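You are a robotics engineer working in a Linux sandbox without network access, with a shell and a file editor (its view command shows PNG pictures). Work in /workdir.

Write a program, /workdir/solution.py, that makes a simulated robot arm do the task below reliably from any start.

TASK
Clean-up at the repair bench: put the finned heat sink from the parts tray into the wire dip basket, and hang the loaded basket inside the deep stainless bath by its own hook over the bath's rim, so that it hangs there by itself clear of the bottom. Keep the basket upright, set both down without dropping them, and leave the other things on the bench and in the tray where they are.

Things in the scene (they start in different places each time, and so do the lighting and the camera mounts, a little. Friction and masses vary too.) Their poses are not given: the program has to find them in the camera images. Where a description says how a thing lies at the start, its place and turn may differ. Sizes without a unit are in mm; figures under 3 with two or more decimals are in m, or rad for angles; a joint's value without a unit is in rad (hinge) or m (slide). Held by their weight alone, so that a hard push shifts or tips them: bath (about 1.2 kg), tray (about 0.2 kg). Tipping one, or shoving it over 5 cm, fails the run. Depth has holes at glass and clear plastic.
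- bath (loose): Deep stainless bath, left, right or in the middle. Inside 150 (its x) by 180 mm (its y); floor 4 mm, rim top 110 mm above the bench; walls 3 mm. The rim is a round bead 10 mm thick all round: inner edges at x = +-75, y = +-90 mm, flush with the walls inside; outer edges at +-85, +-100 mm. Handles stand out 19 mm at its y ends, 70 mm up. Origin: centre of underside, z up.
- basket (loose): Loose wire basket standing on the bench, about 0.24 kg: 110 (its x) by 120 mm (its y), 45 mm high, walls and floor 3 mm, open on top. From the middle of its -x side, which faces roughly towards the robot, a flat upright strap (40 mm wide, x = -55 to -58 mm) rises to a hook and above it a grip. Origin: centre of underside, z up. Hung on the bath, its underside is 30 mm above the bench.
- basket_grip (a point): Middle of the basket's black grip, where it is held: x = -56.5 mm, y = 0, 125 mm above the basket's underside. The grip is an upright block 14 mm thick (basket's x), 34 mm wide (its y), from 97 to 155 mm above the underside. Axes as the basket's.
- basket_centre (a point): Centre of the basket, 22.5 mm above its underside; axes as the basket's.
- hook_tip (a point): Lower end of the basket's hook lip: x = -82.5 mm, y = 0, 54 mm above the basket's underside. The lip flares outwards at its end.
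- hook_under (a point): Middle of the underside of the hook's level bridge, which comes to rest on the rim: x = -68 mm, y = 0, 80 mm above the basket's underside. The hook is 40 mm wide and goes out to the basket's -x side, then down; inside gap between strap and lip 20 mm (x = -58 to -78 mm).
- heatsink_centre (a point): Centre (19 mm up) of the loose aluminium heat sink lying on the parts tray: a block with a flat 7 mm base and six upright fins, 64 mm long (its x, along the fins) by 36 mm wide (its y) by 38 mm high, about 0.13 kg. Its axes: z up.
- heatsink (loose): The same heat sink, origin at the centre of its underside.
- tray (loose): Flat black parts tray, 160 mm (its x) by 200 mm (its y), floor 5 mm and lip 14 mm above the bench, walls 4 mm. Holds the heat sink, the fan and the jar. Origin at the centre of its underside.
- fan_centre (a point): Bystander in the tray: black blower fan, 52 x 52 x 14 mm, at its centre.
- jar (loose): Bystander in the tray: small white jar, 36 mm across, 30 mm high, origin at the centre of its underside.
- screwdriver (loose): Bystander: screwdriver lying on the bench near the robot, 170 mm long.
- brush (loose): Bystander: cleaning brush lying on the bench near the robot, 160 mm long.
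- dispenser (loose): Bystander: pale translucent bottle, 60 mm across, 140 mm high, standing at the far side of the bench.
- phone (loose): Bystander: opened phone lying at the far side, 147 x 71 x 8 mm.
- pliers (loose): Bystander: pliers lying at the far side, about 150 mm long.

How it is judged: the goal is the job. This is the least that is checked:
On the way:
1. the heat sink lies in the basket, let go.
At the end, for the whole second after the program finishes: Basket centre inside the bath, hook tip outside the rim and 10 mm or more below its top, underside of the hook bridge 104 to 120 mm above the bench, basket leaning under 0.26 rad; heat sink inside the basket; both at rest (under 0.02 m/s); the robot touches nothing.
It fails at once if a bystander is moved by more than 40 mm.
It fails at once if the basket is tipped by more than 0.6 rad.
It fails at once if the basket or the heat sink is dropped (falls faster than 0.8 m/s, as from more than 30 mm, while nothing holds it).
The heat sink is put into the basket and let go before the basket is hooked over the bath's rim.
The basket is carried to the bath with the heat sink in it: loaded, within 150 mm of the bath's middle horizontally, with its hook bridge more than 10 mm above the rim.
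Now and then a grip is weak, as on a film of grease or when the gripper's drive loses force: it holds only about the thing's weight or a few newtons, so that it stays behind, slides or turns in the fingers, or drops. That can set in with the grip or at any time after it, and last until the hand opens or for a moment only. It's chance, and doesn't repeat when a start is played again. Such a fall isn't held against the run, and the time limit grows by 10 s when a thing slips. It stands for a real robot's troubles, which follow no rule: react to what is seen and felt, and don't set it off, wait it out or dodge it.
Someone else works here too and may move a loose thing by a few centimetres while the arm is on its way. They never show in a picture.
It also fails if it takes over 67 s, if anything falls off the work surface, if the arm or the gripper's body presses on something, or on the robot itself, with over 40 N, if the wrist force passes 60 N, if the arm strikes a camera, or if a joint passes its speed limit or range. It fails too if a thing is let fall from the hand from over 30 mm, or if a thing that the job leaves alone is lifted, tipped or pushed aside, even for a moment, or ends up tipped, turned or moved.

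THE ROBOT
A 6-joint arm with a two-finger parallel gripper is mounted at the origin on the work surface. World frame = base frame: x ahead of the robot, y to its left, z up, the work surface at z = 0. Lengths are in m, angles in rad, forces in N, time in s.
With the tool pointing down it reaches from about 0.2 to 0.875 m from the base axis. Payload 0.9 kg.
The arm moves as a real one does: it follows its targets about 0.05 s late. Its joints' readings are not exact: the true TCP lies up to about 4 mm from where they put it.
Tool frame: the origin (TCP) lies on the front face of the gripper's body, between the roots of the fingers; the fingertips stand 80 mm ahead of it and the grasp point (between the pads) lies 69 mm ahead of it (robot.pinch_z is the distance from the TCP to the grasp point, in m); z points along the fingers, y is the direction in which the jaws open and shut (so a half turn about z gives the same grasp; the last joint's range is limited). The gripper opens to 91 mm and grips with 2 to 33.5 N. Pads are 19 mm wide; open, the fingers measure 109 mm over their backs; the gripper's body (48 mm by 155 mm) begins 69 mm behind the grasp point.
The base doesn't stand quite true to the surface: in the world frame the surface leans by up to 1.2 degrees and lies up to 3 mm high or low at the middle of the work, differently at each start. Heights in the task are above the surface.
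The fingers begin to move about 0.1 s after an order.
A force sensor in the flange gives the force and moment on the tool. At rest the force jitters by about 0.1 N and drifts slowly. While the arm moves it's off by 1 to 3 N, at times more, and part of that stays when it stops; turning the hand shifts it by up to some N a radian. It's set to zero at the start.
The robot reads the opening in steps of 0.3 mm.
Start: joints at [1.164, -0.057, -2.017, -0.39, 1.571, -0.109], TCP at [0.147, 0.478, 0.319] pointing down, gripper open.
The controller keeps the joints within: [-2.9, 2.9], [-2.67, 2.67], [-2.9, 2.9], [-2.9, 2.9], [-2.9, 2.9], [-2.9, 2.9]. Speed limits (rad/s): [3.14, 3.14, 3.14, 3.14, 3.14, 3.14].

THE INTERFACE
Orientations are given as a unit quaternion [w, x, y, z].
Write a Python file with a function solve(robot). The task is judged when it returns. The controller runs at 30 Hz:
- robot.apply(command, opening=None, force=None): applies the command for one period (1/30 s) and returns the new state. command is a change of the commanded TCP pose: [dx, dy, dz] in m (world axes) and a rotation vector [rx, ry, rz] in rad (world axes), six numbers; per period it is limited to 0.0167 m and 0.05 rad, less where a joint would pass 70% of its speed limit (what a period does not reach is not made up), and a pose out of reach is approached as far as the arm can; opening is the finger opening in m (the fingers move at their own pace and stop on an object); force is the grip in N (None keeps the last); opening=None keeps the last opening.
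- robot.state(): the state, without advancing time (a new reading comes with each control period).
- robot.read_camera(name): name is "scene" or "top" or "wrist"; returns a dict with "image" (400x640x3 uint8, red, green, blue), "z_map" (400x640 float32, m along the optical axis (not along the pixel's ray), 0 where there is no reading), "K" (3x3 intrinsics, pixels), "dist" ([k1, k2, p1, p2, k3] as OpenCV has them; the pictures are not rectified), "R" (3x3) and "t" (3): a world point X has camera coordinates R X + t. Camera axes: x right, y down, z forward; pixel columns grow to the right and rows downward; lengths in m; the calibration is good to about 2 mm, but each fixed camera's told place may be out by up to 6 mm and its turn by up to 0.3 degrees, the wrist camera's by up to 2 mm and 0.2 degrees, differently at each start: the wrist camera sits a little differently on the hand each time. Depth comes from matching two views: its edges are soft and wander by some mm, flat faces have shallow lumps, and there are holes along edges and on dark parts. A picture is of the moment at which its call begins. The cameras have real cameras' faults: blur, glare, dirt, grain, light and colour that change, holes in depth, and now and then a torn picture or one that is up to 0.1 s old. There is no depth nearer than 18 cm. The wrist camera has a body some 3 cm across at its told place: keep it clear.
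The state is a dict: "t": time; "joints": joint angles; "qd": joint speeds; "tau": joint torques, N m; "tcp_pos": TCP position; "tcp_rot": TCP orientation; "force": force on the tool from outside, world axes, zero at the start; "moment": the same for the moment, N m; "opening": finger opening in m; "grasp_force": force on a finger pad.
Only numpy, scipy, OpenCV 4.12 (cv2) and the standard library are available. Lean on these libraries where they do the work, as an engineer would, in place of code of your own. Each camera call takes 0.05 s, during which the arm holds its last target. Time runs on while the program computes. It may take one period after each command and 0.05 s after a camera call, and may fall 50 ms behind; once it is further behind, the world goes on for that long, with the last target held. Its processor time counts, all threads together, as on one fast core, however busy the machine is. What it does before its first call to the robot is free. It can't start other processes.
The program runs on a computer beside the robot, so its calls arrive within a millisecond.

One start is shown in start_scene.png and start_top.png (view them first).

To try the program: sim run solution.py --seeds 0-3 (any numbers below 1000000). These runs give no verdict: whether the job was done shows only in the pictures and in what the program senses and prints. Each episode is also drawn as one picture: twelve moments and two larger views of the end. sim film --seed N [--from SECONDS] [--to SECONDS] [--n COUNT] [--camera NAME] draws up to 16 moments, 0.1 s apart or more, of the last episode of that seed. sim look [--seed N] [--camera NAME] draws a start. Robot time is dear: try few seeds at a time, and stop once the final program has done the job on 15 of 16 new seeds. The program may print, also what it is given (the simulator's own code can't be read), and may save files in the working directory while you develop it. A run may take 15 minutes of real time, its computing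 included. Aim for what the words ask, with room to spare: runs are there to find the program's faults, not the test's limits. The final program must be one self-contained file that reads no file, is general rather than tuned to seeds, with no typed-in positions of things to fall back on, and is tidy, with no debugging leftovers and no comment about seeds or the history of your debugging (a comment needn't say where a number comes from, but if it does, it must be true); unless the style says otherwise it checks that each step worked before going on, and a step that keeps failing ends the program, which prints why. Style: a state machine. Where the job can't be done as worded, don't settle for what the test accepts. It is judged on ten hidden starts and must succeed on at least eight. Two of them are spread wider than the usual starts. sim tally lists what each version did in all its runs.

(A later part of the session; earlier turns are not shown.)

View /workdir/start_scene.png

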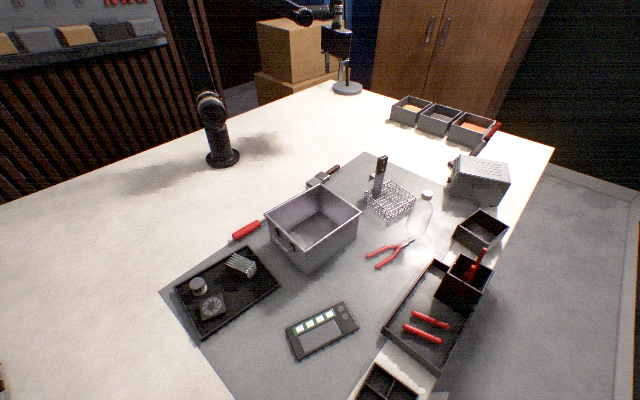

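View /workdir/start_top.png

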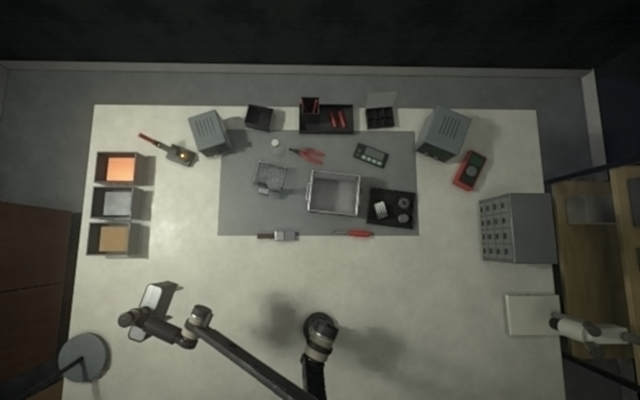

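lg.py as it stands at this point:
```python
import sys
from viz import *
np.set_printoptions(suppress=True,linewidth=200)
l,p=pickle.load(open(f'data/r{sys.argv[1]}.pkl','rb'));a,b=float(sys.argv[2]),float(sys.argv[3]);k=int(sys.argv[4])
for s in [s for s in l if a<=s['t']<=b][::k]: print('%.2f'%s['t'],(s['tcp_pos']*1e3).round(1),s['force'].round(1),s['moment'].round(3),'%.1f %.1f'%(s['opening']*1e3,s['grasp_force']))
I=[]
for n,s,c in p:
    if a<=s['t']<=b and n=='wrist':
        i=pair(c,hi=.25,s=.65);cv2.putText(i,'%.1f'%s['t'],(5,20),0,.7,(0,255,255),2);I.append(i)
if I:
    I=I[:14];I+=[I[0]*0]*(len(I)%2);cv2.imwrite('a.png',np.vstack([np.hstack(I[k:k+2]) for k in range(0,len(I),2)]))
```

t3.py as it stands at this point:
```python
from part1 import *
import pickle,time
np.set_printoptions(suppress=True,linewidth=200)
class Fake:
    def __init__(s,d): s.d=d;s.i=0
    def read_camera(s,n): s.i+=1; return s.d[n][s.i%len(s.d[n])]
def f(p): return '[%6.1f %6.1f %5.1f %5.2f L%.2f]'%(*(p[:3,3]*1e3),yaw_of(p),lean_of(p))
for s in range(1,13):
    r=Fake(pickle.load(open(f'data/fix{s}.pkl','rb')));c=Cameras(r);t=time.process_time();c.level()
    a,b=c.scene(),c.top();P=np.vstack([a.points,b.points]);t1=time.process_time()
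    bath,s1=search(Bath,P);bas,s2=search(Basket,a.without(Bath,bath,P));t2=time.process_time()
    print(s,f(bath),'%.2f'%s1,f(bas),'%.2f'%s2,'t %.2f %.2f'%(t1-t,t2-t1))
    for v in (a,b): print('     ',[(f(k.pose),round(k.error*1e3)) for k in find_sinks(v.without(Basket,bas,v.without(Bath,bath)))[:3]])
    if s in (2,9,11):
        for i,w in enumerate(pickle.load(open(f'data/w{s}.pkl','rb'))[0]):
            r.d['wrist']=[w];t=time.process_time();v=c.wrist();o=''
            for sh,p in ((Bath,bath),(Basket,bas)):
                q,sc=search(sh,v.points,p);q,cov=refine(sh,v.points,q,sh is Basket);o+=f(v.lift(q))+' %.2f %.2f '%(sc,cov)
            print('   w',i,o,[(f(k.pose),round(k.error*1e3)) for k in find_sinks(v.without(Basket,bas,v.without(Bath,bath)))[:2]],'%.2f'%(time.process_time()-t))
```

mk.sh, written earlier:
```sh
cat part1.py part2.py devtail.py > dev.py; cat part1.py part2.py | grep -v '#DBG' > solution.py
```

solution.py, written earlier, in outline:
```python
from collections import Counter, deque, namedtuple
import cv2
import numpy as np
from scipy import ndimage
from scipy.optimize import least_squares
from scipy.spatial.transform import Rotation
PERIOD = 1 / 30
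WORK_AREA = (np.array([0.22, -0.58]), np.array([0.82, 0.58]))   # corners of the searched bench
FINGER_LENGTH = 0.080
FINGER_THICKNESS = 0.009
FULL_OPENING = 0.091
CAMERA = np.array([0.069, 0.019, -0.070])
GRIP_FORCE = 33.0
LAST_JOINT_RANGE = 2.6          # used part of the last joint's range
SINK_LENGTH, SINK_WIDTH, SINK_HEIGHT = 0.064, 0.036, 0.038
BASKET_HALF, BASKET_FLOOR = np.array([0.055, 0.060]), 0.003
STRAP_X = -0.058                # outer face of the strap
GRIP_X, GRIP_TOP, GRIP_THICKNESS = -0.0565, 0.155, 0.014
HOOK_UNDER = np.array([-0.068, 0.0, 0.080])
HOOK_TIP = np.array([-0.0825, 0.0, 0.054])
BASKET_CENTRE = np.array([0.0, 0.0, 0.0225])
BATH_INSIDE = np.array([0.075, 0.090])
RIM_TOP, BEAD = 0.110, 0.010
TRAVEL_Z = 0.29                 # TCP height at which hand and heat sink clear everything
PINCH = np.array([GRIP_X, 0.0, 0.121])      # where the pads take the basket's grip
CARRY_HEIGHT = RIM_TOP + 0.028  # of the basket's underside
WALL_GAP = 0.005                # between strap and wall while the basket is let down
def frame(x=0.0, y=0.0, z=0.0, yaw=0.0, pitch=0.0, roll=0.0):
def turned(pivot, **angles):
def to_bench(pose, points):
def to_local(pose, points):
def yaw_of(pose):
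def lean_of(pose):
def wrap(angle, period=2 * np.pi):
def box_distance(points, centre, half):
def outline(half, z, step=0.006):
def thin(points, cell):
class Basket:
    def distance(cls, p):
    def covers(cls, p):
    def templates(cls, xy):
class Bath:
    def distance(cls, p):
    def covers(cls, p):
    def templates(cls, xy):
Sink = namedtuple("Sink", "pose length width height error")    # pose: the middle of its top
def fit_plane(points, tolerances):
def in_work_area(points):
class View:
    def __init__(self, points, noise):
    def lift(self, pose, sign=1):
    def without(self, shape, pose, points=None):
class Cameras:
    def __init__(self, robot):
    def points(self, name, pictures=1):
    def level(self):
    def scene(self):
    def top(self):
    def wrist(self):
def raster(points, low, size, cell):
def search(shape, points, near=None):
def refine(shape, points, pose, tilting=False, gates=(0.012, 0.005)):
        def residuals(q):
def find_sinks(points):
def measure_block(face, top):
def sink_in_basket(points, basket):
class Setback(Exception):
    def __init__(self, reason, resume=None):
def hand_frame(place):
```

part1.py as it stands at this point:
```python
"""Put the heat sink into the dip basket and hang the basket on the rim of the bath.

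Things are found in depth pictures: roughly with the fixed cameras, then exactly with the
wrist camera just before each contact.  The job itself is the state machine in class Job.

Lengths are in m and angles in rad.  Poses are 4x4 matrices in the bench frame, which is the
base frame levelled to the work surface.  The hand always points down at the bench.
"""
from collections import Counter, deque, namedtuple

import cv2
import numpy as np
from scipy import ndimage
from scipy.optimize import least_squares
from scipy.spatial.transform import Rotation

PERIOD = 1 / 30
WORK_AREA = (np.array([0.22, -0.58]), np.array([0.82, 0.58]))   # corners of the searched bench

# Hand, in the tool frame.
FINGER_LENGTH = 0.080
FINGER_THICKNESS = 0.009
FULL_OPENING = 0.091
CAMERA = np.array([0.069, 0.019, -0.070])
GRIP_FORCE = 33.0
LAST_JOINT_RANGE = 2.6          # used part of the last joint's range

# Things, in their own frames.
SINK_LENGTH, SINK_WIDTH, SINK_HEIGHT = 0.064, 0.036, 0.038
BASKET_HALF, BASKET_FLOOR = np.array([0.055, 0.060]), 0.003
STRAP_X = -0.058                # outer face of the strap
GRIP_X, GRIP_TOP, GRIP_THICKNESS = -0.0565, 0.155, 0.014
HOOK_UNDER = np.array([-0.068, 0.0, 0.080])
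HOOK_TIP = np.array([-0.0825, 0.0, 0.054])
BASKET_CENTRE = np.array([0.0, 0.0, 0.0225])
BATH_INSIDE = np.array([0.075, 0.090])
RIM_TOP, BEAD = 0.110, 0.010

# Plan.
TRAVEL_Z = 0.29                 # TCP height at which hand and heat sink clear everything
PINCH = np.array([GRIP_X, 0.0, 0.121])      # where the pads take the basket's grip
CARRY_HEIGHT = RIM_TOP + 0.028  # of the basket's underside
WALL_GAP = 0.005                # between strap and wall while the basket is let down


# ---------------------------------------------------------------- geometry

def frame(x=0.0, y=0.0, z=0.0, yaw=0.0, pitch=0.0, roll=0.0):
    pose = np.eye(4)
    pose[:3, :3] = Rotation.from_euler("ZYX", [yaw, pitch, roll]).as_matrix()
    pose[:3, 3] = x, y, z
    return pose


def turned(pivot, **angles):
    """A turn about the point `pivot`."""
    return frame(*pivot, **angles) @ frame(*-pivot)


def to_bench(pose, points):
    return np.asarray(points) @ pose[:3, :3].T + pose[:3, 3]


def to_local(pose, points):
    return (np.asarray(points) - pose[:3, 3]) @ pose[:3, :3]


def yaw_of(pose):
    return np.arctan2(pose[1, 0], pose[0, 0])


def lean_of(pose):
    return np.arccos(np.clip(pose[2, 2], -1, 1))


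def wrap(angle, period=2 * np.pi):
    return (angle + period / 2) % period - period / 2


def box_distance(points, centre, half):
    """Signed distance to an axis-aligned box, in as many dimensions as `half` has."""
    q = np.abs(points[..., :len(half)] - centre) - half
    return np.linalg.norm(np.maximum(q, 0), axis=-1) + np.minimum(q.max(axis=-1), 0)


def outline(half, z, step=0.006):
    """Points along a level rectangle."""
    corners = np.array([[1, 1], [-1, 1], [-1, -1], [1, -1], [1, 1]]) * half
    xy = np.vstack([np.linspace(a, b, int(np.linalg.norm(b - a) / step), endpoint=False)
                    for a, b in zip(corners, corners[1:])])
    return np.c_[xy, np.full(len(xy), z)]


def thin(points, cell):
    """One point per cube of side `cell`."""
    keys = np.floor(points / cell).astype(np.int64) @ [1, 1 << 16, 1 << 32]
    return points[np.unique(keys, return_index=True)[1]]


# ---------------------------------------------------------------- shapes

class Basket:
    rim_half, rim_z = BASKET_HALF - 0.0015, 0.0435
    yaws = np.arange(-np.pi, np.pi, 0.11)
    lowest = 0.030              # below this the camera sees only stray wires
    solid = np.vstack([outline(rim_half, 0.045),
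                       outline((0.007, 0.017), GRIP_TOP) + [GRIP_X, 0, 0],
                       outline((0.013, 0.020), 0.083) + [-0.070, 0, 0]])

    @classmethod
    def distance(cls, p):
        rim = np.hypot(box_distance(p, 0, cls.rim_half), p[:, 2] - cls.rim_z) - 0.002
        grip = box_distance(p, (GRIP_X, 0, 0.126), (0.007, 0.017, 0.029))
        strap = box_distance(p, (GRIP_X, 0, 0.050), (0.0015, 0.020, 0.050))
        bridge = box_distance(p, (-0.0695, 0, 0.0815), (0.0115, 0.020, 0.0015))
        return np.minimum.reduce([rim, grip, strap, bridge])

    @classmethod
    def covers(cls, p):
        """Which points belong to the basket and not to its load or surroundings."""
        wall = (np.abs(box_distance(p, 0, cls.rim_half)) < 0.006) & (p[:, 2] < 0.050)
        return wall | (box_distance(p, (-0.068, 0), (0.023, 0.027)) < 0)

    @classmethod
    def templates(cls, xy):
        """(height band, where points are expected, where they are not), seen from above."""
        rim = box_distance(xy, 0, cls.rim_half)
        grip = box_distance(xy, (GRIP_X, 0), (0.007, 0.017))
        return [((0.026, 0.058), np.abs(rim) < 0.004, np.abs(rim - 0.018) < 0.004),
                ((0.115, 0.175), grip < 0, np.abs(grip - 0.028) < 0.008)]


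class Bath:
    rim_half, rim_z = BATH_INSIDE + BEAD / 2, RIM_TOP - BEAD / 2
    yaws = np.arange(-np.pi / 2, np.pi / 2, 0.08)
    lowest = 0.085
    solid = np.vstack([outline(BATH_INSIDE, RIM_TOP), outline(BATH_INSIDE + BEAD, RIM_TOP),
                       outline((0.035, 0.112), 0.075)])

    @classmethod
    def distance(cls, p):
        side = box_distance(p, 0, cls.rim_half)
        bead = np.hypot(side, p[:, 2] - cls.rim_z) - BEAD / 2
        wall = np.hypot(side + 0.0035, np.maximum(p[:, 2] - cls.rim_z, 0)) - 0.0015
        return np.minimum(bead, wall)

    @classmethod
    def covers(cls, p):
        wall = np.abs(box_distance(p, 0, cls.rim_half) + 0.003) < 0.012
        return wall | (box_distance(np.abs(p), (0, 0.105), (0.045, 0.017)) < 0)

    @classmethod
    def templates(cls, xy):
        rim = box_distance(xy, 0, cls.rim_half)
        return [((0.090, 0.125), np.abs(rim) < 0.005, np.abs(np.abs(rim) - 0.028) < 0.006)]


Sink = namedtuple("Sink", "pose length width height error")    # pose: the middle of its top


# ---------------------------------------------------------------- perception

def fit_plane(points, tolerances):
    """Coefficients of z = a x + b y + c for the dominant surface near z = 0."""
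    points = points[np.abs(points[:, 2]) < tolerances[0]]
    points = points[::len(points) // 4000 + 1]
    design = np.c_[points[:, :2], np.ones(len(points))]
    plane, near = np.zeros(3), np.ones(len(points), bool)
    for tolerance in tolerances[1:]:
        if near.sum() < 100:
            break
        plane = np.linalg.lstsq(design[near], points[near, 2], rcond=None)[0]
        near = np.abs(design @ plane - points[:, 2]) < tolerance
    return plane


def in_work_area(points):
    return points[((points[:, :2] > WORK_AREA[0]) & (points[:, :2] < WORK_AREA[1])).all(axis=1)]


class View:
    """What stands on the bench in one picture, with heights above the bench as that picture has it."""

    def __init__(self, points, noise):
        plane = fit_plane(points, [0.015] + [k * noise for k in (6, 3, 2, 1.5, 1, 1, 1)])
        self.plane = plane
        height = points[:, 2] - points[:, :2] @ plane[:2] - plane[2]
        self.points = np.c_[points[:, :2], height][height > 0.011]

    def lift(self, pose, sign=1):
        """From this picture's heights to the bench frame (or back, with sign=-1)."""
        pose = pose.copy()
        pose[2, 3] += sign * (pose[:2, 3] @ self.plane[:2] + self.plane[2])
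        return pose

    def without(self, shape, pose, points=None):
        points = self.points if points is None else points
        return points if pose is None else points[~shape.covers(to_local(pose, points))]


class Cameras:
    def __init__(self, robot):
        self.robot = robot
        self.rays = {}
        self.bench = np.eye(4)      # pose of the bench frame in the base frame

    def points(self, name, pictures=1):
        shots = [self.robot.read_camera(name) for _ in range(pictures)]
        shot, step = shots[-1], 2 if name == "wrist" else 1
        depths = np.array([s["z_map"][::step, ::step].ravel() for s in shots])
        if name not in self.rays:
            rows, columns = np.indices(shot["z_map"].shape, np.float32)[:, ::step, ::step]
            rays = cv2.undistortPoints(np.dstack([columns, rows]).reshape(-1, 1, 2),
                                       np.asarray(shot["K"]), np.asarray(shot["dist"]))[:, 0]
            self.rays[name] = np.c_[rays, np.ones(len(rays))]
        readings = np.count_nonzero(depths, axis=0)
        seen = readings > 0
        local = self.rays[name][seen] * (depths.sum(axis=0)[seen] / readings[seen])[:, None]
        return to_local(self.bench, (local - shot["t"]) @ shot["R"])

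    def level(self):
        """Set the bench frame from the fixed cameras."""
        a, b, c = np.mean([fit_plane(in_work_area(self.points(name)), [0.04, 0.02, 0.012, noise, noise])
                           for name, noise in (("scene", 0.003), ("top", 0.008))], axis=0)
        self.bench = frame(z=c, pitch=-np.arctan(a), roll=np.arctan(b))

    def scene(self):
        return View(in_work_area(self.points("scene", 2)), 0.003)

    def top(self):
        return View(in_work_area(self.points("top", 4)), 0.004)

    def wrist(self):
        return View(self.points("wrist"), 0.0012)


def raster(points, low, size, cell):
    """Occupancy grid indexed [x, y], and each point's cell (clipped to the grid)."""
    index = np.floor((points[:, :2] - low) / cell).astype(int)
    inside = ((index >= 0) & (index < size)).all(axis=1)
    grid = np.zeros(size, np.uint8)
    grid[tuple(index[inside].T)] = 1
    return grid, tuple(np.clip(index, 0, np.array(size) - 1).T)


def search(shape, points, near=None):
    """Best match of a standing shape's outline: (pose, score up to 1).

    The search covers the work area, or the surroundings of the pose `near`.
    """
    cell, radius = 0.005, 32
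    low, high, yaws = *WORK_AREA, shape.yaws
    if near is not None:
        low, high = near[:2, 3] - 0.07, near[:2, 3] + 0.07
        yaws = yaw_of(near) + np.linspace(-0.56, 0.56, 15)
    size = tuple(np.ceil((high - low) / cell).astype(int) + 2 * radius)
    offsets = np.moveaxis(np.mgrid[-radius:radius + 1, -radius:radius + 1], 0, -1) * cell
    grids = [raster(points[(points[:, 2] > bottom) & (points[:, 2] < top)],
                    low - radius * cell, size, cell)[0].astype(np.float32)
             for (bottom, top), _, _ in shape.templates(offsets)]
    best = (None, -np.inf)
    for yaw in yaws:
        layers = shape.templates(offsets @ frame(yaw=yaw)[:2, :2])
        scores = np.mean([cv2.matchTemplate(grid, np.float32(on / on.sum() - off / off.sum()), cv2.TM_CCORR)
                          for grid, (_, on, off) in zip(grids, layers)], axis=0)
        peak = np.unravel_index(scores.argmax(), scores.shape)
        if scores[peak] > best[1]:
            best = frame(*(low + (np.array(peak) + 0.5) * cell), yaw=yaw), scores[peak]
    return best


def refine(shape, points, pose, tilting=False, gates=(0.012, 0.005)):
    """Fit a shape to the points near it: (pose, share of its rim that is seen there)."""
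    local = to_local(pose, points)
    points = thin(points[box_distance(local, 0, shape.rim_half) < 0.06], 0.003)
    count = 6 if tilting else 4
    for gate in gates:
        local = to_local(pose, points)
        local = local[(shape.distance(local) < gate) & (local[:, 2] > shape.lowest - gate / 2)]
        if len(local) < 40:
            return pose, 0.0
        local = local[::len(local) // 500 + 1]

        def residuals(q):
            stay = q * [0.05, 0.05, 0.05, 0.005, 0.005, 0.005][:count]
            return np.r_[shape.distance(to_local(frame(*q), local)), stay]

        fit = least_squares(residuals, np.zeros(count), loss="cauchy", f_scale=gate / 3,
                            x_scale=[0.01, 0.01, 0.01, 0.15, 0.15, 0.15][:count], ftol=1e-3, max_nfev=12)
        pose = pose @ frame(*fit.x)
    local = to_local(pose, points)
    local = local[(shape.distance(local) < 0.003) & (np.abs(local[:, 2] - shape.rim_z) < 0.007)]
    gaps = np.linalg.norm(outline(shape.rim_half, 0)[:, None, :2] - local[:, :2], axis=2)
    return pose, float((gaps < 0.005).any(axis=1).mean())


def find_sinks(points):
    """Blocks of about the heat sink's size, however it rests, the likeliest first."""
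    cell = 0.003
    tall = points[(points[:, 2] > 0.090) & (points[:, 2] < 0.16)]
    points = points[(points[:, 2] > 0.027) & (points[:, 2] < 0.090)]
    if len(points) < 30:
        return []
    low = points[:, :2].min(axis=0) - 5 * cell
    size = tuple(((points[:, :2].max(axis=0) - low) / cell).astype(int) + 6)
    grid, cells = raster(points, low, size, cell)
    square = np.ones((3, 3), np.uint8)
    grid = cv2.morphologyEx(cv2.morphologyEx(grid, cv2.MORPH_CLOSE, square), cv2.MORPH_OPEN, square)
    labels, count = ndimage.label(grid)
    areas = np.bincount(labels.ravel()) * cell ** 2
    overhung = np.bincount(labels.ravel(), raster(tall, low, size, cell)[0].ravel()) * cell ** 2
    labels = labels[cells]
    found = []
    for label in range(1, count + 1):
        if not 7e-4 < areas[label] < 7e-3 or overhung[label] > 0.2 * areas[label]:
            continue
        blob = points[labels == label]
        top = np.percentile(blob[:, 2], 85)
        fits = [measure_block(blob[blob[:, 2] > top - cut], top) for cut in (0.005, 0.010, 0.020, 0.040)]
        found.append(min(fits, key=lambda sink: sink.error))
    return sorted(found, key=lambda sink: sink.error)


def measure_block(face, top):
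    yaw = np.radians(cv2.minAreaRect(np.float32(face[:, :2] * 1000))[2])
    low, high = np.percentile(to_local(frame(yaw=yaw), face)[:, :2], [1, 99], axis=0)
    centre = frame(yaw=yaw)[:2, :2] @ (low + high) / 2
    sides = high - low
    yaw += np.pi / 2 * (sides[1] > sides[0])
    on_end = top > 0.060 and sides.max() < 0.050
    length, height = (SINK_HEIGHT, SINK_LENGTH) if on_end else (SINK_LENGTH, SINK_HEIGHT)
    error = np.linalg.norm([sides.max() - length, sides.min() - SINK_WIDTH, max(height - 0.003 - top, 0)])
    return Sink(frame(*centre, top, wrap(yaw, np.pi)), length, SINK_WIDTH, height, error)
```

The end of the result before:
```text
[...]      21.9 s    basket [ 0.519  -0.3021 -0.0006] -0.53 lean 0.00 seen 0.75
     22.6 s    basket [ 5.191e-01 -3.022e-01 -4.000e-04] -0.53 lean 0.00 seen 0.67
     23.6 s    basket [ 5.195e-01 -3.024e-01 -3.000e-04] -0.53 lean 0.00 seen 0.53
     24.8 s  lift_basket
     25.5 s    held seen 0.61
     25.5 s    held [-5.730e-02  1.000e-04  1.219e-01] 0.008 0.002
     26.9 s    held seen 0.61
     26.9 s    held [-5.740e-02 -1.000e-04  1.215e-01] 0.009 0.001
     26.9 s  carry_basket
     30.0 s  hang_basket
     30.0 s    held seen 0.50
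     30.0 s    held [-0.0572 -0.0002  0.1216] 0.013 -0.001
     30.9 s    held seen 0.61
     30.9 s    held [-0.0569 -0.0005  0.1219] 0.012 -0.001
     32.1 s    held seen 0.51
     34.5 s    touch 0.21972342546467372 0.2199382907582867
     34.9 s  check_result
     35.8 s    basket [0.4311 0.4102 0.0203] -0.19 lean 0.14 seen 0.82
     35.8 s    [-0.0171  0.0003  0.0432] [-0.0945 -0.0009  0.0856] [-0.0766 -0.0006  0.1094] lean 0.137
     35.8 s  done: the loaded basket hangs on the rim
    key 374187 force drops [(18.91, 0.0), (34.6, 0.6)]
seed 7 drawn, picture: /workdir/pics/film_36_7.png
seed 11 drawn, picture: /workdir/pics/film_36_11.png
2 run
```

```bash
cd /workdir; python3 lg.py 405865 20 36 1000; cat > t4.py <<'E'
from solution import *
import pickle,sys
np.set_printoptions(suppress=True,linewidth=200)
for key in (405865,374187,391453):
    l,p=pickle.load(open(f'data/r{key}.pkl','rb'))
    class F:
        def read_camera(s,n): return s.c.get(n)
    r=F();r.c={'scene':p[0][2],'top':p[1][2]};c=Cameras(r);c.level()
    for n,st,w in p:
        if n=='wrist' and abs(st['opening']-.014)<.002:
            r.c['wrist']=w;v=c.wrist();r.state=lambda:st;h=Hand(r,c.bench);T=h.pose()
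            side=1 if key==391453 else -1
            B=frame(*to_bench(T,(0,0,.0687)),yaw_of(T)-side*np.pi/2)@frame(*-PINCH);o=''
            for sh in (np.eye(4),frame(z=-.012),turned(PINCH,pitch=.15),turned(PINCH,roll=.15),turned(PINCH,roll=-.15)):
                q,seen=refine(Basket,v.points,v.lift(B@sh,-1),True);q=v.lift(q)
                o+=' | %s %s %.2f'%((to_local(q,to_bench(T,(0,0,.0687)))*1e3).round(),Rotation.from_matrix(q[:3,:3]).as_euler('ZYX')[1:].round(2),seen)
            print('%.1f'%st['t'],o)
E
python3 t4.py
```

View /workdir/a.png

```text
20.02 [574.5 -47.3 192.3] [-3.4 -4.5  0.1] [-0.121  0.084 -0.06 ] 91.1 0.0
22.1  | [-58.  -0. 122.] [0.   0.01] 0.58 | [-48.  -9. 137.] [-0.1  -0.15] 0.54 | [-63.  -4. 123.] [ 0.08 -0.05] 0.60 | [-58.  -0. 122.] [0.   0.01] 0.58 | [-58.  -0. 122.] [0.   0.01] 0.58
22.7  | [-58.  -1. 122.] [0.   0.01] 0.60 | [-47.  -7. 137.] [-0.11 -0.12] 0.51 | [-63.  -3. 123.] [ 0.08 -0.04] 0.61 | [-58.  -1. 122.] [0.   0.01] 0.60 | [-58.   1. 122.] [0. 0.] 0.61
30.1  | [-58.   0. 122.] [0.   0.01] 0.60 | [-48. -10. 137.] [-0.1  -0.16] 0.58 | [-63.  -3. 123.] [ 0.07 -0.05] 0.60 | [-58.   0. 122.] [0.   0.01] 0.60 | [-58.   0. 122.] [0.   0.01] 0.60
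31.8  | [-58.   0. 122.] [0.01 0.01] 0.61 | [-46.  -6. 135.] [-0.12 -0.1 ] 0.58 | [-63.  -3. 122.] [ 0.08 -0.06] 0.60 | [-58.   0. 122.] [0.01 0.01] 0.61 | [-58.   1. 122.] [0.   0.01] 0.61
33.6  | [-58.   0. 122.] [0.01 0.  ] 0.61 | [-45.  -3. 135.] [-0.13 -0.07] 0.58 | [-63.  -3. 122.] [ 0.08 -0.06] 0.60 | [-58.   0. 122.] [0.01 0.  ] 0.61 | [-58.   0. 122.] [0.01 0.  ] 0.61
33.6  | [-58.   0. 122.] [0.01 0.  ] 0.60 | [-46.  -5. 135.] [-0.12 -0.09] 0.54 | [-63.  -4. 122.] [ 0.08 -0.06] 0.61 | [-58.   0. 122.] [0.01 0.  ] 0.60 | [-58.   0. 122.] [0.01 0.  ] 0.60
34.4  | [-58.  -0. 121.] [0.01 0.01] 0.60 | [-48.  -7. 136.] [-0.1  -0.12] 0.54 | [-63.  -4. 122.] [ 0.07 -0.07] 0.58 | [-58.  -0. 121.] [0.01 0.01] 0.60 | [-58.  -0. 121.] [0.01 0.01] 0.60
34.5  | [-58.  -0. 121.] [0.01 0.  ] 0.60 | [-47.  -5. 135.] [-0.11 -0.1 ] 0.56 | [-62.  -4. 122.] [ 0.07 -0.07] 0.60 | [-58.  -0. 121.] [0.01 0.  ] 0.60 | [-58.  -0. 121.] [0.01 0.  ] 0.60
35.9  | [-58.   0. 122.] [0.01 0.  ] 0.60 | [-45.  -3. 135.] [-0.12 -0.07] 0.56 | [-49.   0. 122.] [ 0.03 -0.01] 0.42 | [-58.   0. 122.] [0.01 0.  ] 0.60 | [-58.   0. 122.] [0.01 0.  ] 0.60
36.0  | [-58.  -0. 122.] [0.01 0.  ] 0.60 | [-44.  -4. 135.] [-0.13 -0.08] 0.56 | [-48.  -0. 122.] [ 0.02 -0.01] 0.42 | [-58.  -0. 122.] [0.01 0.  ] 0.60 | [-58.  -0. 122.] [0.01 0.  ] 0.60
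25.5  | [-57.   0. 122.] [0.01 0.  ] 0.61 | [-45.  -4. 136.] [-0.12 -0.08] 0.58 | [-63.  -2. 123.] [ 0.09 -0.04] 0.62 | [-57.   0. 122.] [0.01 0.  ] 0.61 | [-57.   0. 122.] [0.01 0.  ] 0.61
27.0  | [-57.  -0. 122.] [0.01 0.  ] 0.61 | [-47.  -8. 135.] [-0.1  -0.14] 0.61 | [-62.  -3. 122.] [ 0.08 -0.07] 0.61 | [-57.  -0. 122.] [0.01 0.  ] 0.61 | [-57.  -0. 122.] [0.01 0.  ] 0.61
30.0  | [-57.  -0. 122.] [0.01 0.  ] 0.61 | [-46.  -8. 135.] [-0.1  -0.13] 0.58 | [-61.  -4. 123.] [ 0.08 -0.06] 0.60 | [-57.  -0. 122.] [0.01 0.  ] 0.61 | [-57.  -0. 122.] [0.01 0.  ] 0.61
30.1  | [-57.   0. 122.] [0.01 0.  ] 0.61 | [-46.  -7. 136.] [-0.1  -0.14] 0.57 | [-62.  -3. 123.] [ 0.09 -0.06] 0.62 | [-57.   0. 122.] [0.01 0.  ] 0.61 | [-57.   0. 122.] [ 0.01 -0.  ] 0.60
30.9  | [-57.  -0. 122.] [0.01 0.  ] 0.61 | [-45.  -5. 135.] [-0.11 -0.1 ] 0.56 | [-62.  -4. 122.] [ 0.08 -0.08] 0.58 | [-57.  -0. 122.] [0.01 0.  ] 0.61 | [-57.  -0. 122.] [0.01 0.  ] 0.61
31.0  | [-57.  -0. 121.] [0.01 0.  ] 0.61 | [-46.  -7. 135.] [-0.1  -0.13] 0.61 | [-62.  -4. 122.] [ 0.09 -0.07] 0.60 | [-57.  -0. 121.] [0.01 0.  ] 0.61 | [-57.  -0. 121.] [0.01 0.  ] 0.61
32.2  | [-57.  -0. 122.] [ 0.01 -0.  ] 0.61 | [-43.  -2. 135.] [-0.13 -0.06] 0.61 | [-61.  -4. 123.] [ 0.09 -0.07] 0.61 | [-57.  -0. 122.] [ 0.01 -0.  ] 0.61 | [-57.  -0. 122.] [ 0.01 -0.  ] 0.61
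32.2  | [-57.  -0. 122.] [ 0.01 -0.  ] 0.62 | [-43.  -2. 135.] [-0.13 -0.05] 0.60 | [-61.  -3. 123.] [ 0.09 -0.05] 0.62 | [-57.  -0. 122.] [ 0.01 -0.  ] 0.62 | [-57.  -0. 122.] [ 0.01 -0.  ] 0.62
28.7  | [-56.  -0. 122.] [ 0.01 -0.  ] 0.90 | [-56.  -0. 122.] [0.01 0.  ] 0.90 | [-61.   3. 123.] [0.08 0.05] 0.89 | [-56.   0. 122.] [0.01 0.01] 0.90 | [-56.  -0. 122.] [ 0.01 -0.  ] 0.90
30.2  | [-56.   0. 122.] [0.01 0.01] 0.92 | [-57.   1. 122.] [0.02 0.02] 0.92 | [-62.   1. 121.] [0.1  0.03] 0.89 | [-56.   1. 122.] [0.01 0.01] 0.92 | [-56.   0. 122.] [0.01 0.  ] 0.92
32.1  | [-56.  -0. 122.] [ 0.01 -0.01] 0.92 | [-57.   1. 122.] [0.02 0.01] 0.92 | [-62.   1. 121.] [0.1  0.03] 0.90 | [-57.   5. 124.] [0.02 0.09] 0.92 | [-56.  -0. 122.] [ 0.01 -0.01] 0.92
32.2  | [-56.   0. 122.] [ 0.01 -0.  ] 0.90 | [-56.   0. 122.] [0.02 0.  ] 0.90 | [-62.   1. 121.] [0.1  0.02] 0.90 | [-56.   1. 122.] [0.02 0.02] 0.90 | [-56.  -0. 122.] [ 0.01 -0.  ] 0.90
32.8  | [-56.  -0. 122.] [0.01 0.  ] 0.90 | [-56.  -0. 122.] [0.01 0.  ] 0.90 | [-62.   1. 120.] [0.1  0.03] 0.90 | [-56.  -0. 122.] [0.01 0.  ] 0.90 | [-56.  -0. 122.] [0.01 0.  ] 0.90
32.8  | [-56.  -0. 122.] [0.01 0.  ] 0.90 | [-56.  -0. 121.] [0.01 0.  ] 0.90 | [-62.   2. 120.] [0.1  0.03] 0.90 | [-56.  -0. 121.] [0.01 0.  ] 0.90 | [-56.  -0. 121.] [0.01 0.  ] 0.90
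34.0  | [-56.  -0. 122.] [ 0.01 -0.  ] 0.90 | [-56.   0. 122.] [0.01 0.  ] 0.90 | [-62.   0. 121.] [0.1  0.01] 0.86 | [-56.   0. 122.] [0.01 0.  ] 0.90 | [-56.   0. 122.] [0.01 0.  ] 0.90
34.0  | [-56.  -0. 122.] [0.01 0.  ] 0.90 | [-56.  -0. 122.] [0.01 0.  ] 0.90 | [-62.   0. 120.] [0.1 0. ] 0.90 | [-56.  -0. 122.] [ 0.01 -0.  ] 0.90 | [-56.  -0. 122.] [ 0.01 -0.  ] 0.90
```

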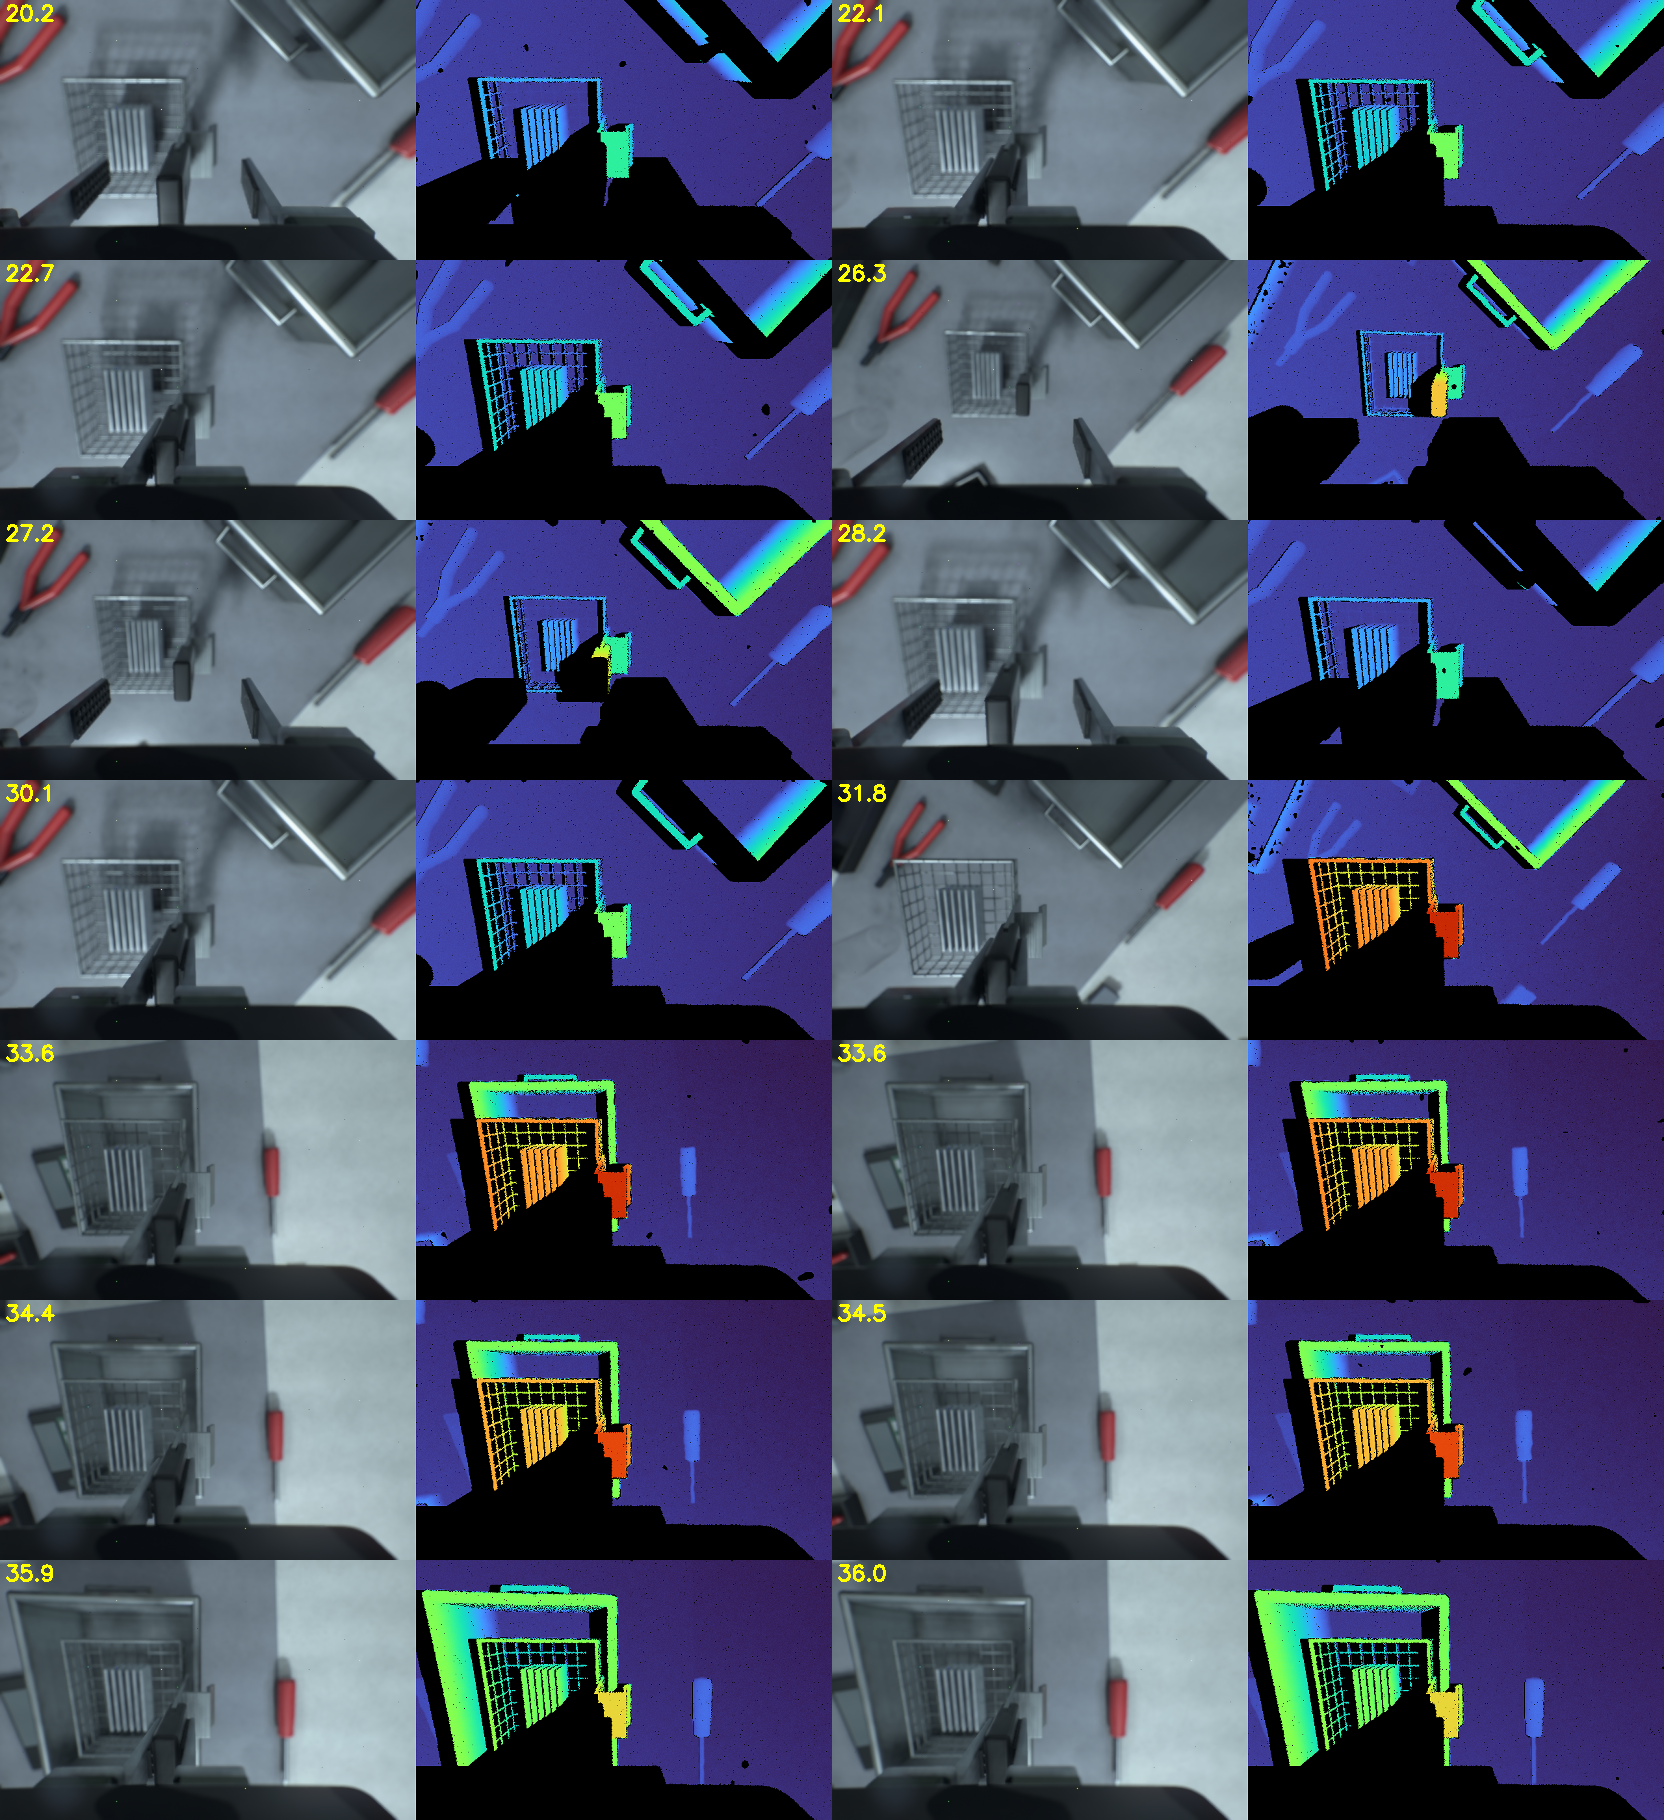

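```bash
cd /workdir; python3 - <<'E'
s=open('/workdir/part1.py').read()
def rep(a,b):
    global s
    assert s.count(a)==1,a; s=s.replace(a,b)
rep("    lowest = 0.030              # below this the camera sees only stray wires\n","")
rep("    lowest = 0.085\n","")
rep('''        return np.minimum.reduce([rim, grip, strap, bridge])
''','''        return np.minimum.reduce([rim, grip, strap, bridge])

    @staticmethod
    def telling(p):
        """The points to fit to: the uppermost ones, so that no lower wire is taken for the rim."""
        cells = tuple((np.clip(p[:, :2] / 0.004, -40, 40) + 40).astype(int).T)
        tops = np.full((81, 81), -1.0)
        np.maximum.at(tops, cells, p[:, 2])
        return p[(p[:, 2] > ndimage.maximum_filter(tops, 3)[cells] - 0.007) & (p[:, 2] > 0.022)]
''')
rep('''        return np.minimum(bead, wall)
''','''        return np.minimum(bead, wall)

    @staticmethod
    def telling(p):
        return p[p[:, 2] > RIM_TOP - 0.028]
''')
rep('''        return wall | (box_distance(np.abs(p), (0, 0.105), (0.045, 0.017)) < 0)
''','''        handle = box_distance(np.abs(p), (0, 0.105), (0.045, 0.017)) < 0
        return (wall | handle) & (p[:, 2] < RIM_TOP + 0.020)
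''')
rep('''        local = to_local(pose, points)
        local = local[(shape.distance(local) < gate) & (local[:, 2] > shape.lowest - gate / 2)]
''','''        local = shape.telling(to_local(pose, points))
        local = local[shape.distance(local) < gate]
''')
rep('''    local = to_local(pose, points)
    local = local[(shape.distance(local) < 0.003)''','''    local = shape.telling(to_local(pose, points))
    local = local[(shape.distance(local) < 0.003)''')
rep("gates=(0.012, 0.005)):","):")
rep("tilting=False, ):","tilting=False):")
rep("for gate in gates:","for gate in (0.014, 0.008, 0.005):")
open('/workdir/part1.py','w').write(s)
E
sh mk.sh; python3 t4.py | awk 'NR%2'; OMP_NUM_THREADS=1 python3 t3.py | grep -v "^      " | cut -c1-130
```

```text
22.1  | [-58.  -1. 122.] [-0.    0.01] 0.57 | [-55.  -1. 122.] [-0.02  0.01] 0.57 | [-58.  -1. 122.] [-0.    0.01] 0.57 | [-58.  -1. 122.] [-0.    0.01] 0.57 | [-58.  -1. 122.] [-0.    0.01] 0.57
30.1  | [-58.  -0. 122.] [0. 0.] 0.57 | [-58.  -0. 122.] [0. 0.] 0.57 | [-58.  -0. 122.] [0. 0.] 0.57 | [-58.  -0. 122.] [0. 0.] 0.57 | [-58.  -0. 122.] [0. 0.] 0.57
33.6  | [-58.  -0. 121.] [0.01 0.  ] 0.57 | [-44.  -1. 134.] [-0.14 -0.04] 0.43 | [-58.   3. 119.] [0.02 0.04] 0.57 | [-58.  -0. 121.] [0.01 0.  ] 0.57 | [-58.  -0. 121.] [0.01 0.  ] 0.57
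34.4  | [-58.  -0. 121.] [0.01 0.  ] 0.57 | [-44.  -1. 134.] [-0.13 -0.04] 0.40 | [-58.  -0. 121.] [0.01 0.  ] 0.57 | [-58.  -0. 121.] [0.01 0.  ] 0.57 | [-58.  -0. 121.] [0.01 0.  ] 0.57
35.9  | [-58.   0. 122.] [0.01 0.  ] 0.57 | [-59.   2. 119.] [0.02 0.02] 0.58 | [-47.   0. 122.] [ 0.01 -0.01] 0.38 | [-58.   0. 122.] [0.01 0.  ] 0.57 | [-58.   0. 122.] [0.01 0.  ] 0.57
25.5  | [-57.  -0. 122.] [ 0.01 -0.  ] 0.58 | [-43.  -2. 134.] [-0.14 -0.04] 0.44 | [-57.  -0. 122.] [ 0.01 -0.  ] 0.58 | [-57.  -0. 122.] [ 0.01 -0.  ] 0.58 | [-57.  -0. 122.] [ 0.01 -0.  ] 0.58
30.0  | [-57.  -0. 122.] [0.01 0.  ] 0.58 | [-57.  -0. 122.] [0.01 0.  ] 0.58 | [-57.  -0. 122.] [0.01 0.  ] 0.58 | [-57.  -0. 122.] [0.01 0.  ] 0.58 | [-57.  -0. 122.] [0.01 0.  ] 0.58
30.9  | [-57.  -0. 121.] [0.01 0.  ] 0.58 | [-43.  -2. 134.] [-0.13 -0.04] 0.43 | [-57.  -0. 121.] [0.01 0.  ] 0.58 | [-57.  -0. 121.] [0.01 0.  ] 0.58 | [-57.  -0. 121.] [0.01 0.  ] 0.58
32.2  | [-57.  -1. 122.] [ 0.01 -0.  ] 0.58 | [-57.  -1. 122.] [ 0.01 -0.  ] 0.58 | [-47.  -1. 123.] [ 0.02 -0.02] 0.36 | [-57.  -1. 122.] [ 0.01 -0.  ] 0.58 | [-57.  -1. 122.] [ 0.01 -0.  ] 0.58
28.7  | [-56.  -0. 122.] [ 0.01 -0.  ] 0.85 | [-56.  -0. 122.] [ 0.01 -0.  ] 0.85 | [-56.  -0. 122.] [ 0.01 -0.  ] 0.85 | [-56.  -0. 122.] [ 0.01 -0.  ] 0.85 | [-56.  -0. 122.] [ 0.01 -0.  ] 0.85
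32.1  | [-56.  -0. 122.] [ 0.01 -0.01] 0.85 | [-56.  -0. 122.] [ 0.01 -0.01] 0.85 | [-56.  -0. 122.] [ 0.01 -0.01] 0.85 | [-56.  -0. 122.] [ 0.01 -0.01] 0.85 | [-56.  -0. 122.] [ 0.01 -0.01] 0.85
32.8  | [-56.  -0. 121.] [0.01 0.  ] 0.85 | [-56.  -0. 121.] [0.01 0.  ] 0.85 | [-56.  -0. 121.] [0.01 0.  ] 0.85 | [-56.  -0. 121.] [0.01 0.  ] 0.85 | [-56.  -0. 121.] [0.01 0.  ] 0.85
34.0  | [-56.   0. 122.] [ 0.01 -0.  ] 0.86 | [-56.   0. 122.] [ 0.01 -0.  ] 0.86 | [-39.  -2. 122.] [ 0.01 -0.  ] 0.64 | [-56.   0. 122.] [ 0.01 -0.  ] 0.86 | [-56.   0. 122.] [ 0.01 -0.  ] 0.86
1 [ 447.5   82.5   0.0  0.19 L0.00] 0.90 [ 622.5 -317.5   0.0 -0.17 L0.00] 0.87 t 0.14 0.12
2 [ 542.5  347.5   0.0 -0.21 L0.00] 0.90 [ 487.5  -72.5   0.0 -0.83 L0.00] 0.64 t 0.13 0.13
   w 0 [ 537.1  344.0  -1.7 -0.18 L0.00] 0.36 0.43 [ 486.5  -71.3  -0.3 -0.82 L0.02] 0.81 0.86  [('[ 609.8 -283.1  40.8  0.52 L0.0
   w 1 [ 538.9  345.5  -0.6 -0.18 L0.00] 0.88 0.95 [ 420.0 -140.0   1.7 -1.39 L0.00] 0.00 0.00  [] 0.06
   w 2 [ 539.0  344.3  -0.6 -0.18 L0.00] 0.85 0.86 [ 420.0 -140.0   0.6 -1.39 L0.00] 0.00 0.00  [] 0.06
   w 3 [ 539.0  345.5  -0.7 -0.18 L0.00] 0.88 0.91 [ 420.0 -140.0   1.7 -1.39 L0.00] 0.00 0.00  [] 0.06
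   w 4 [ 475.0  280.0  -1.2 -0.77 L0.00] 0.00 0.00 [ 486.4  -72.7  -0.1 -0.81 L0.00] 0.92 0.89  [] 0.06
   w 5 [ 475.0  280.0  -1.0 -0.77 L0.00] 0.00 0.00 [ 502.8  -83.5   0.2 -0.81 L0.00] 0.76 0.67  [('[ 634.3 -268.0  40.8 -1.00 L0.0
   w 6 [ 475.0  280.0  -1.4 -0.77 L0.00] 0.00 0.00 [ 502.6  -82.1   0.1 -0.81 L0.00] 0.90 0.89  [] 0.06
   w 7 [ 475.0  280.0  -1.9 -0.77 L0.00] 0.00 0.00 [ 502.5  -83.2  -0.8 -0.82 L0.01] 0.25 0.64  [('[ 616.1 -278.2  41.6  0.56 L0.0
   w 8 [ 475.0  280.0  -2.0 -0.77 L0.00] 0.00 0.00 [ 500.0  -85.0   0.2 -0.75 L0.00] 0.02 0.00  [('[ 616.3 -277.9  41.7  0.56 L0.0
3 [ 552.5  -27.5   0.0  0.03 L0.00] 0.93 [ 472.5 -382.5   0.0 -0.28 L0.00] 0.80 t 0.12 0.12
4 [ 527.5  252.5   0.0 -0.21 L0.00] 0.85 [ 537.5    2.5   0.0  0.16 L0.00] 0.69 t 0.13 0.12
5 [ 497.5 -337.5   0.0 -0.13 L0.00] 0.95 [ 607.5  352.5   0.0 -0.06 L0.00] 0.65 t 0.12 0.13
6 [ 532.5 -322.5   0.0 -0.05 L0.00] 0.98 [ 617.5  187.5   0.0 -0.39 L0.00] 0.59 t 0.12 0.13
7 [ 567.5 -267.5   0.0 -0.13 L0.00] 0.97 [ 612.5   -2.5   0.0  0.71 L0.00] 0.68 t 0.12 0.13
8 [ 422.5  277.5   0.0  0.11 L0.00] 0.89 [ 537.5 -387.5   0.0 -0.06 L0.00] 0.87 t 0.12 0.13
9 [ 532.5 -287.5   0.0  0.11 L0.00] 0.97 [ 532.5  -87.5   0.0  0.05 L0.00] 0.62 t 0.13 0.13
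   w 0 [ 534.6 -291.0   3.8  0.13 L0.00] 0.64 0.76 [ 538.3  -95.0   2.2 -0.13 L0.02] 0.84 0.82  [('[ 610.1  207.0  39.1 -1.22 L0.0
   w 1 [ 531.9 -291.5   3.4  0.13 L0.00] 0.93 0.99 [ 534.4  -96.1   2.1 -0.13 L0.01] 0.52 0.67  [] 0.08
   w 2 [ 531.3 -291.0   3.4  0.13 L0.00] 0.79 0.82 [ 533.7  -95.5   1.8 -0.11 L0.02] 0.12 0.24  [] 0.07
   w 3 [ 531.9 -291.5   3.5  0.13 L0.00] 0.93 0.99 [ 534.8  -95.0   2.0 -0.11 L0.01] 0.48 0.71  [] 0.08
   w 4 [ 533.4 -291.2   3.9  0.13 L0.00] 0.64 0.66 [ 536.4  -94.1   2.4 -0.12 L0.00] 0.90 0.90  [('[ 545.1  161.7  34.1 -0.17 L0.0
   w 5 [ 532.9 -290.7   3.1  0.13 L0.00] 0.08 0.08 [ 517.1 -105.5   2.5 -0.12 L0.00] 0.80 0.72  [] 0.07
   w 6 [ 533.4 -291.4   3.8  0.13 L0.00] 0.63 0.64 [ 517.4 -105.6   2.5 -0.12 L0.00] 0.88 0.90  [('[ 545.7  162.8  34.0 -0.21 L0.0
   w 7 [ 465.0 -355.0   4.1 -0.45 L0.00] 0.00 0.00 [ 520.4 -106.1   2.1 -0.12 L0.00] 0.22 0.44  [('[ 623.4  211.6  41.6  0.40 L0.0
   w 8 [ 465.0 -355.0   3.8 -0.45 L0.00] 0.00 0.00 [ 465.0 -155.0   3.3 -0.51 L0.00] 0.00 0.00  [('[ 623.0  211.3  41.8  0.41 L0.0
10 [ 492.5 -352.5   0.0 -0.13 L0.00] 0.95 [ 547.5   22.5   0.0  0.60 L0.00] 0.72 t 0.13 0.13
11 [ 442.5  397.5   0.0 -0.21 L0.00] 0.80 [ 512.5 -302.5   0.0 -0.50 L0.00] 0.82 t 0.12 0.13
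   w 0 [ 447.5  402.5  -3.1 -0.20 L0.00] 0.41 0.42 [ 517.9 -305.5   0.2 -0.52 L0.02] 0.80 0.74  [('[ 406.3  127.3  39.3  0.19 L0.0
   w 1 [ 449.9  404.4  -0.4 -0.20 L0.00] 0.87 0.90 [ 445.0 -370.0   1.0 -1.06 L0.00] 0.00 0.00  [('[ 408.8  130.1  41.1  0.22 L0.0
   w 2 [ 450.7  403.1  -0.3 -0.20 L0.00] 0.83 0.88 [ 445.0 -370.0  -0.1 -1.06 L0.00] 0.00 0.00  [] 0.06
   w 3 [ 449.9  404.4  -0.3 -0.20 L0.00] 0.84 0.89 [ 445.0 -370.0   1.0 -1.06 L0.00] 0.00 0.00  [('[ 408.9  130.2  41.1  0.25 L0.0
   w 4 [ 375.0  330.0  -4.1 -0.77 L0.00] 0.00 0.00 [ 516.6 -303.7  -0.5 -0.53 L0.00] 0.88 0.90  [] 0.06
   w 5 [ 375.0  330.0  -3.5 -0.77 L0.00] 0.00 0.00 [ 517.3 -305.6  -0.3 -0.53 L0.00] 0.85 0.74  [] 0.08
   w 6 [ 375.0  330.0  -4.2 -0.77 L0.00] 0.00 0.00 [ 516.3 -304.2  -0.2 -0.54 L0.00] 0.88 0.90  [] 0.06
   w 7 [ 448.2  404.1  -1.5 -0.20 L0.00] 0.24 0.25 [ 545.0 -245.0   1.6 -0.10 L0.00] 0.00 0.00  [('[ 406.7  129.1  41.7  0.24 L0.0
   w 8 [ 375.0  330.0  -1.4 -0.77 L0.00] 0.00 0.00 [ 445.0 -370.0   1.4 -1.06 L0.00] 0.00 0.00  [('[ 407.0  129.3  41.9  0.24 L0.0
12 [ 557.5 -287.5   0.0 -0.13 L0.00] 0.99 [ 542.5   72.5   0.0  0.05 L0.00] 0.77 t 0.12 0.13
```

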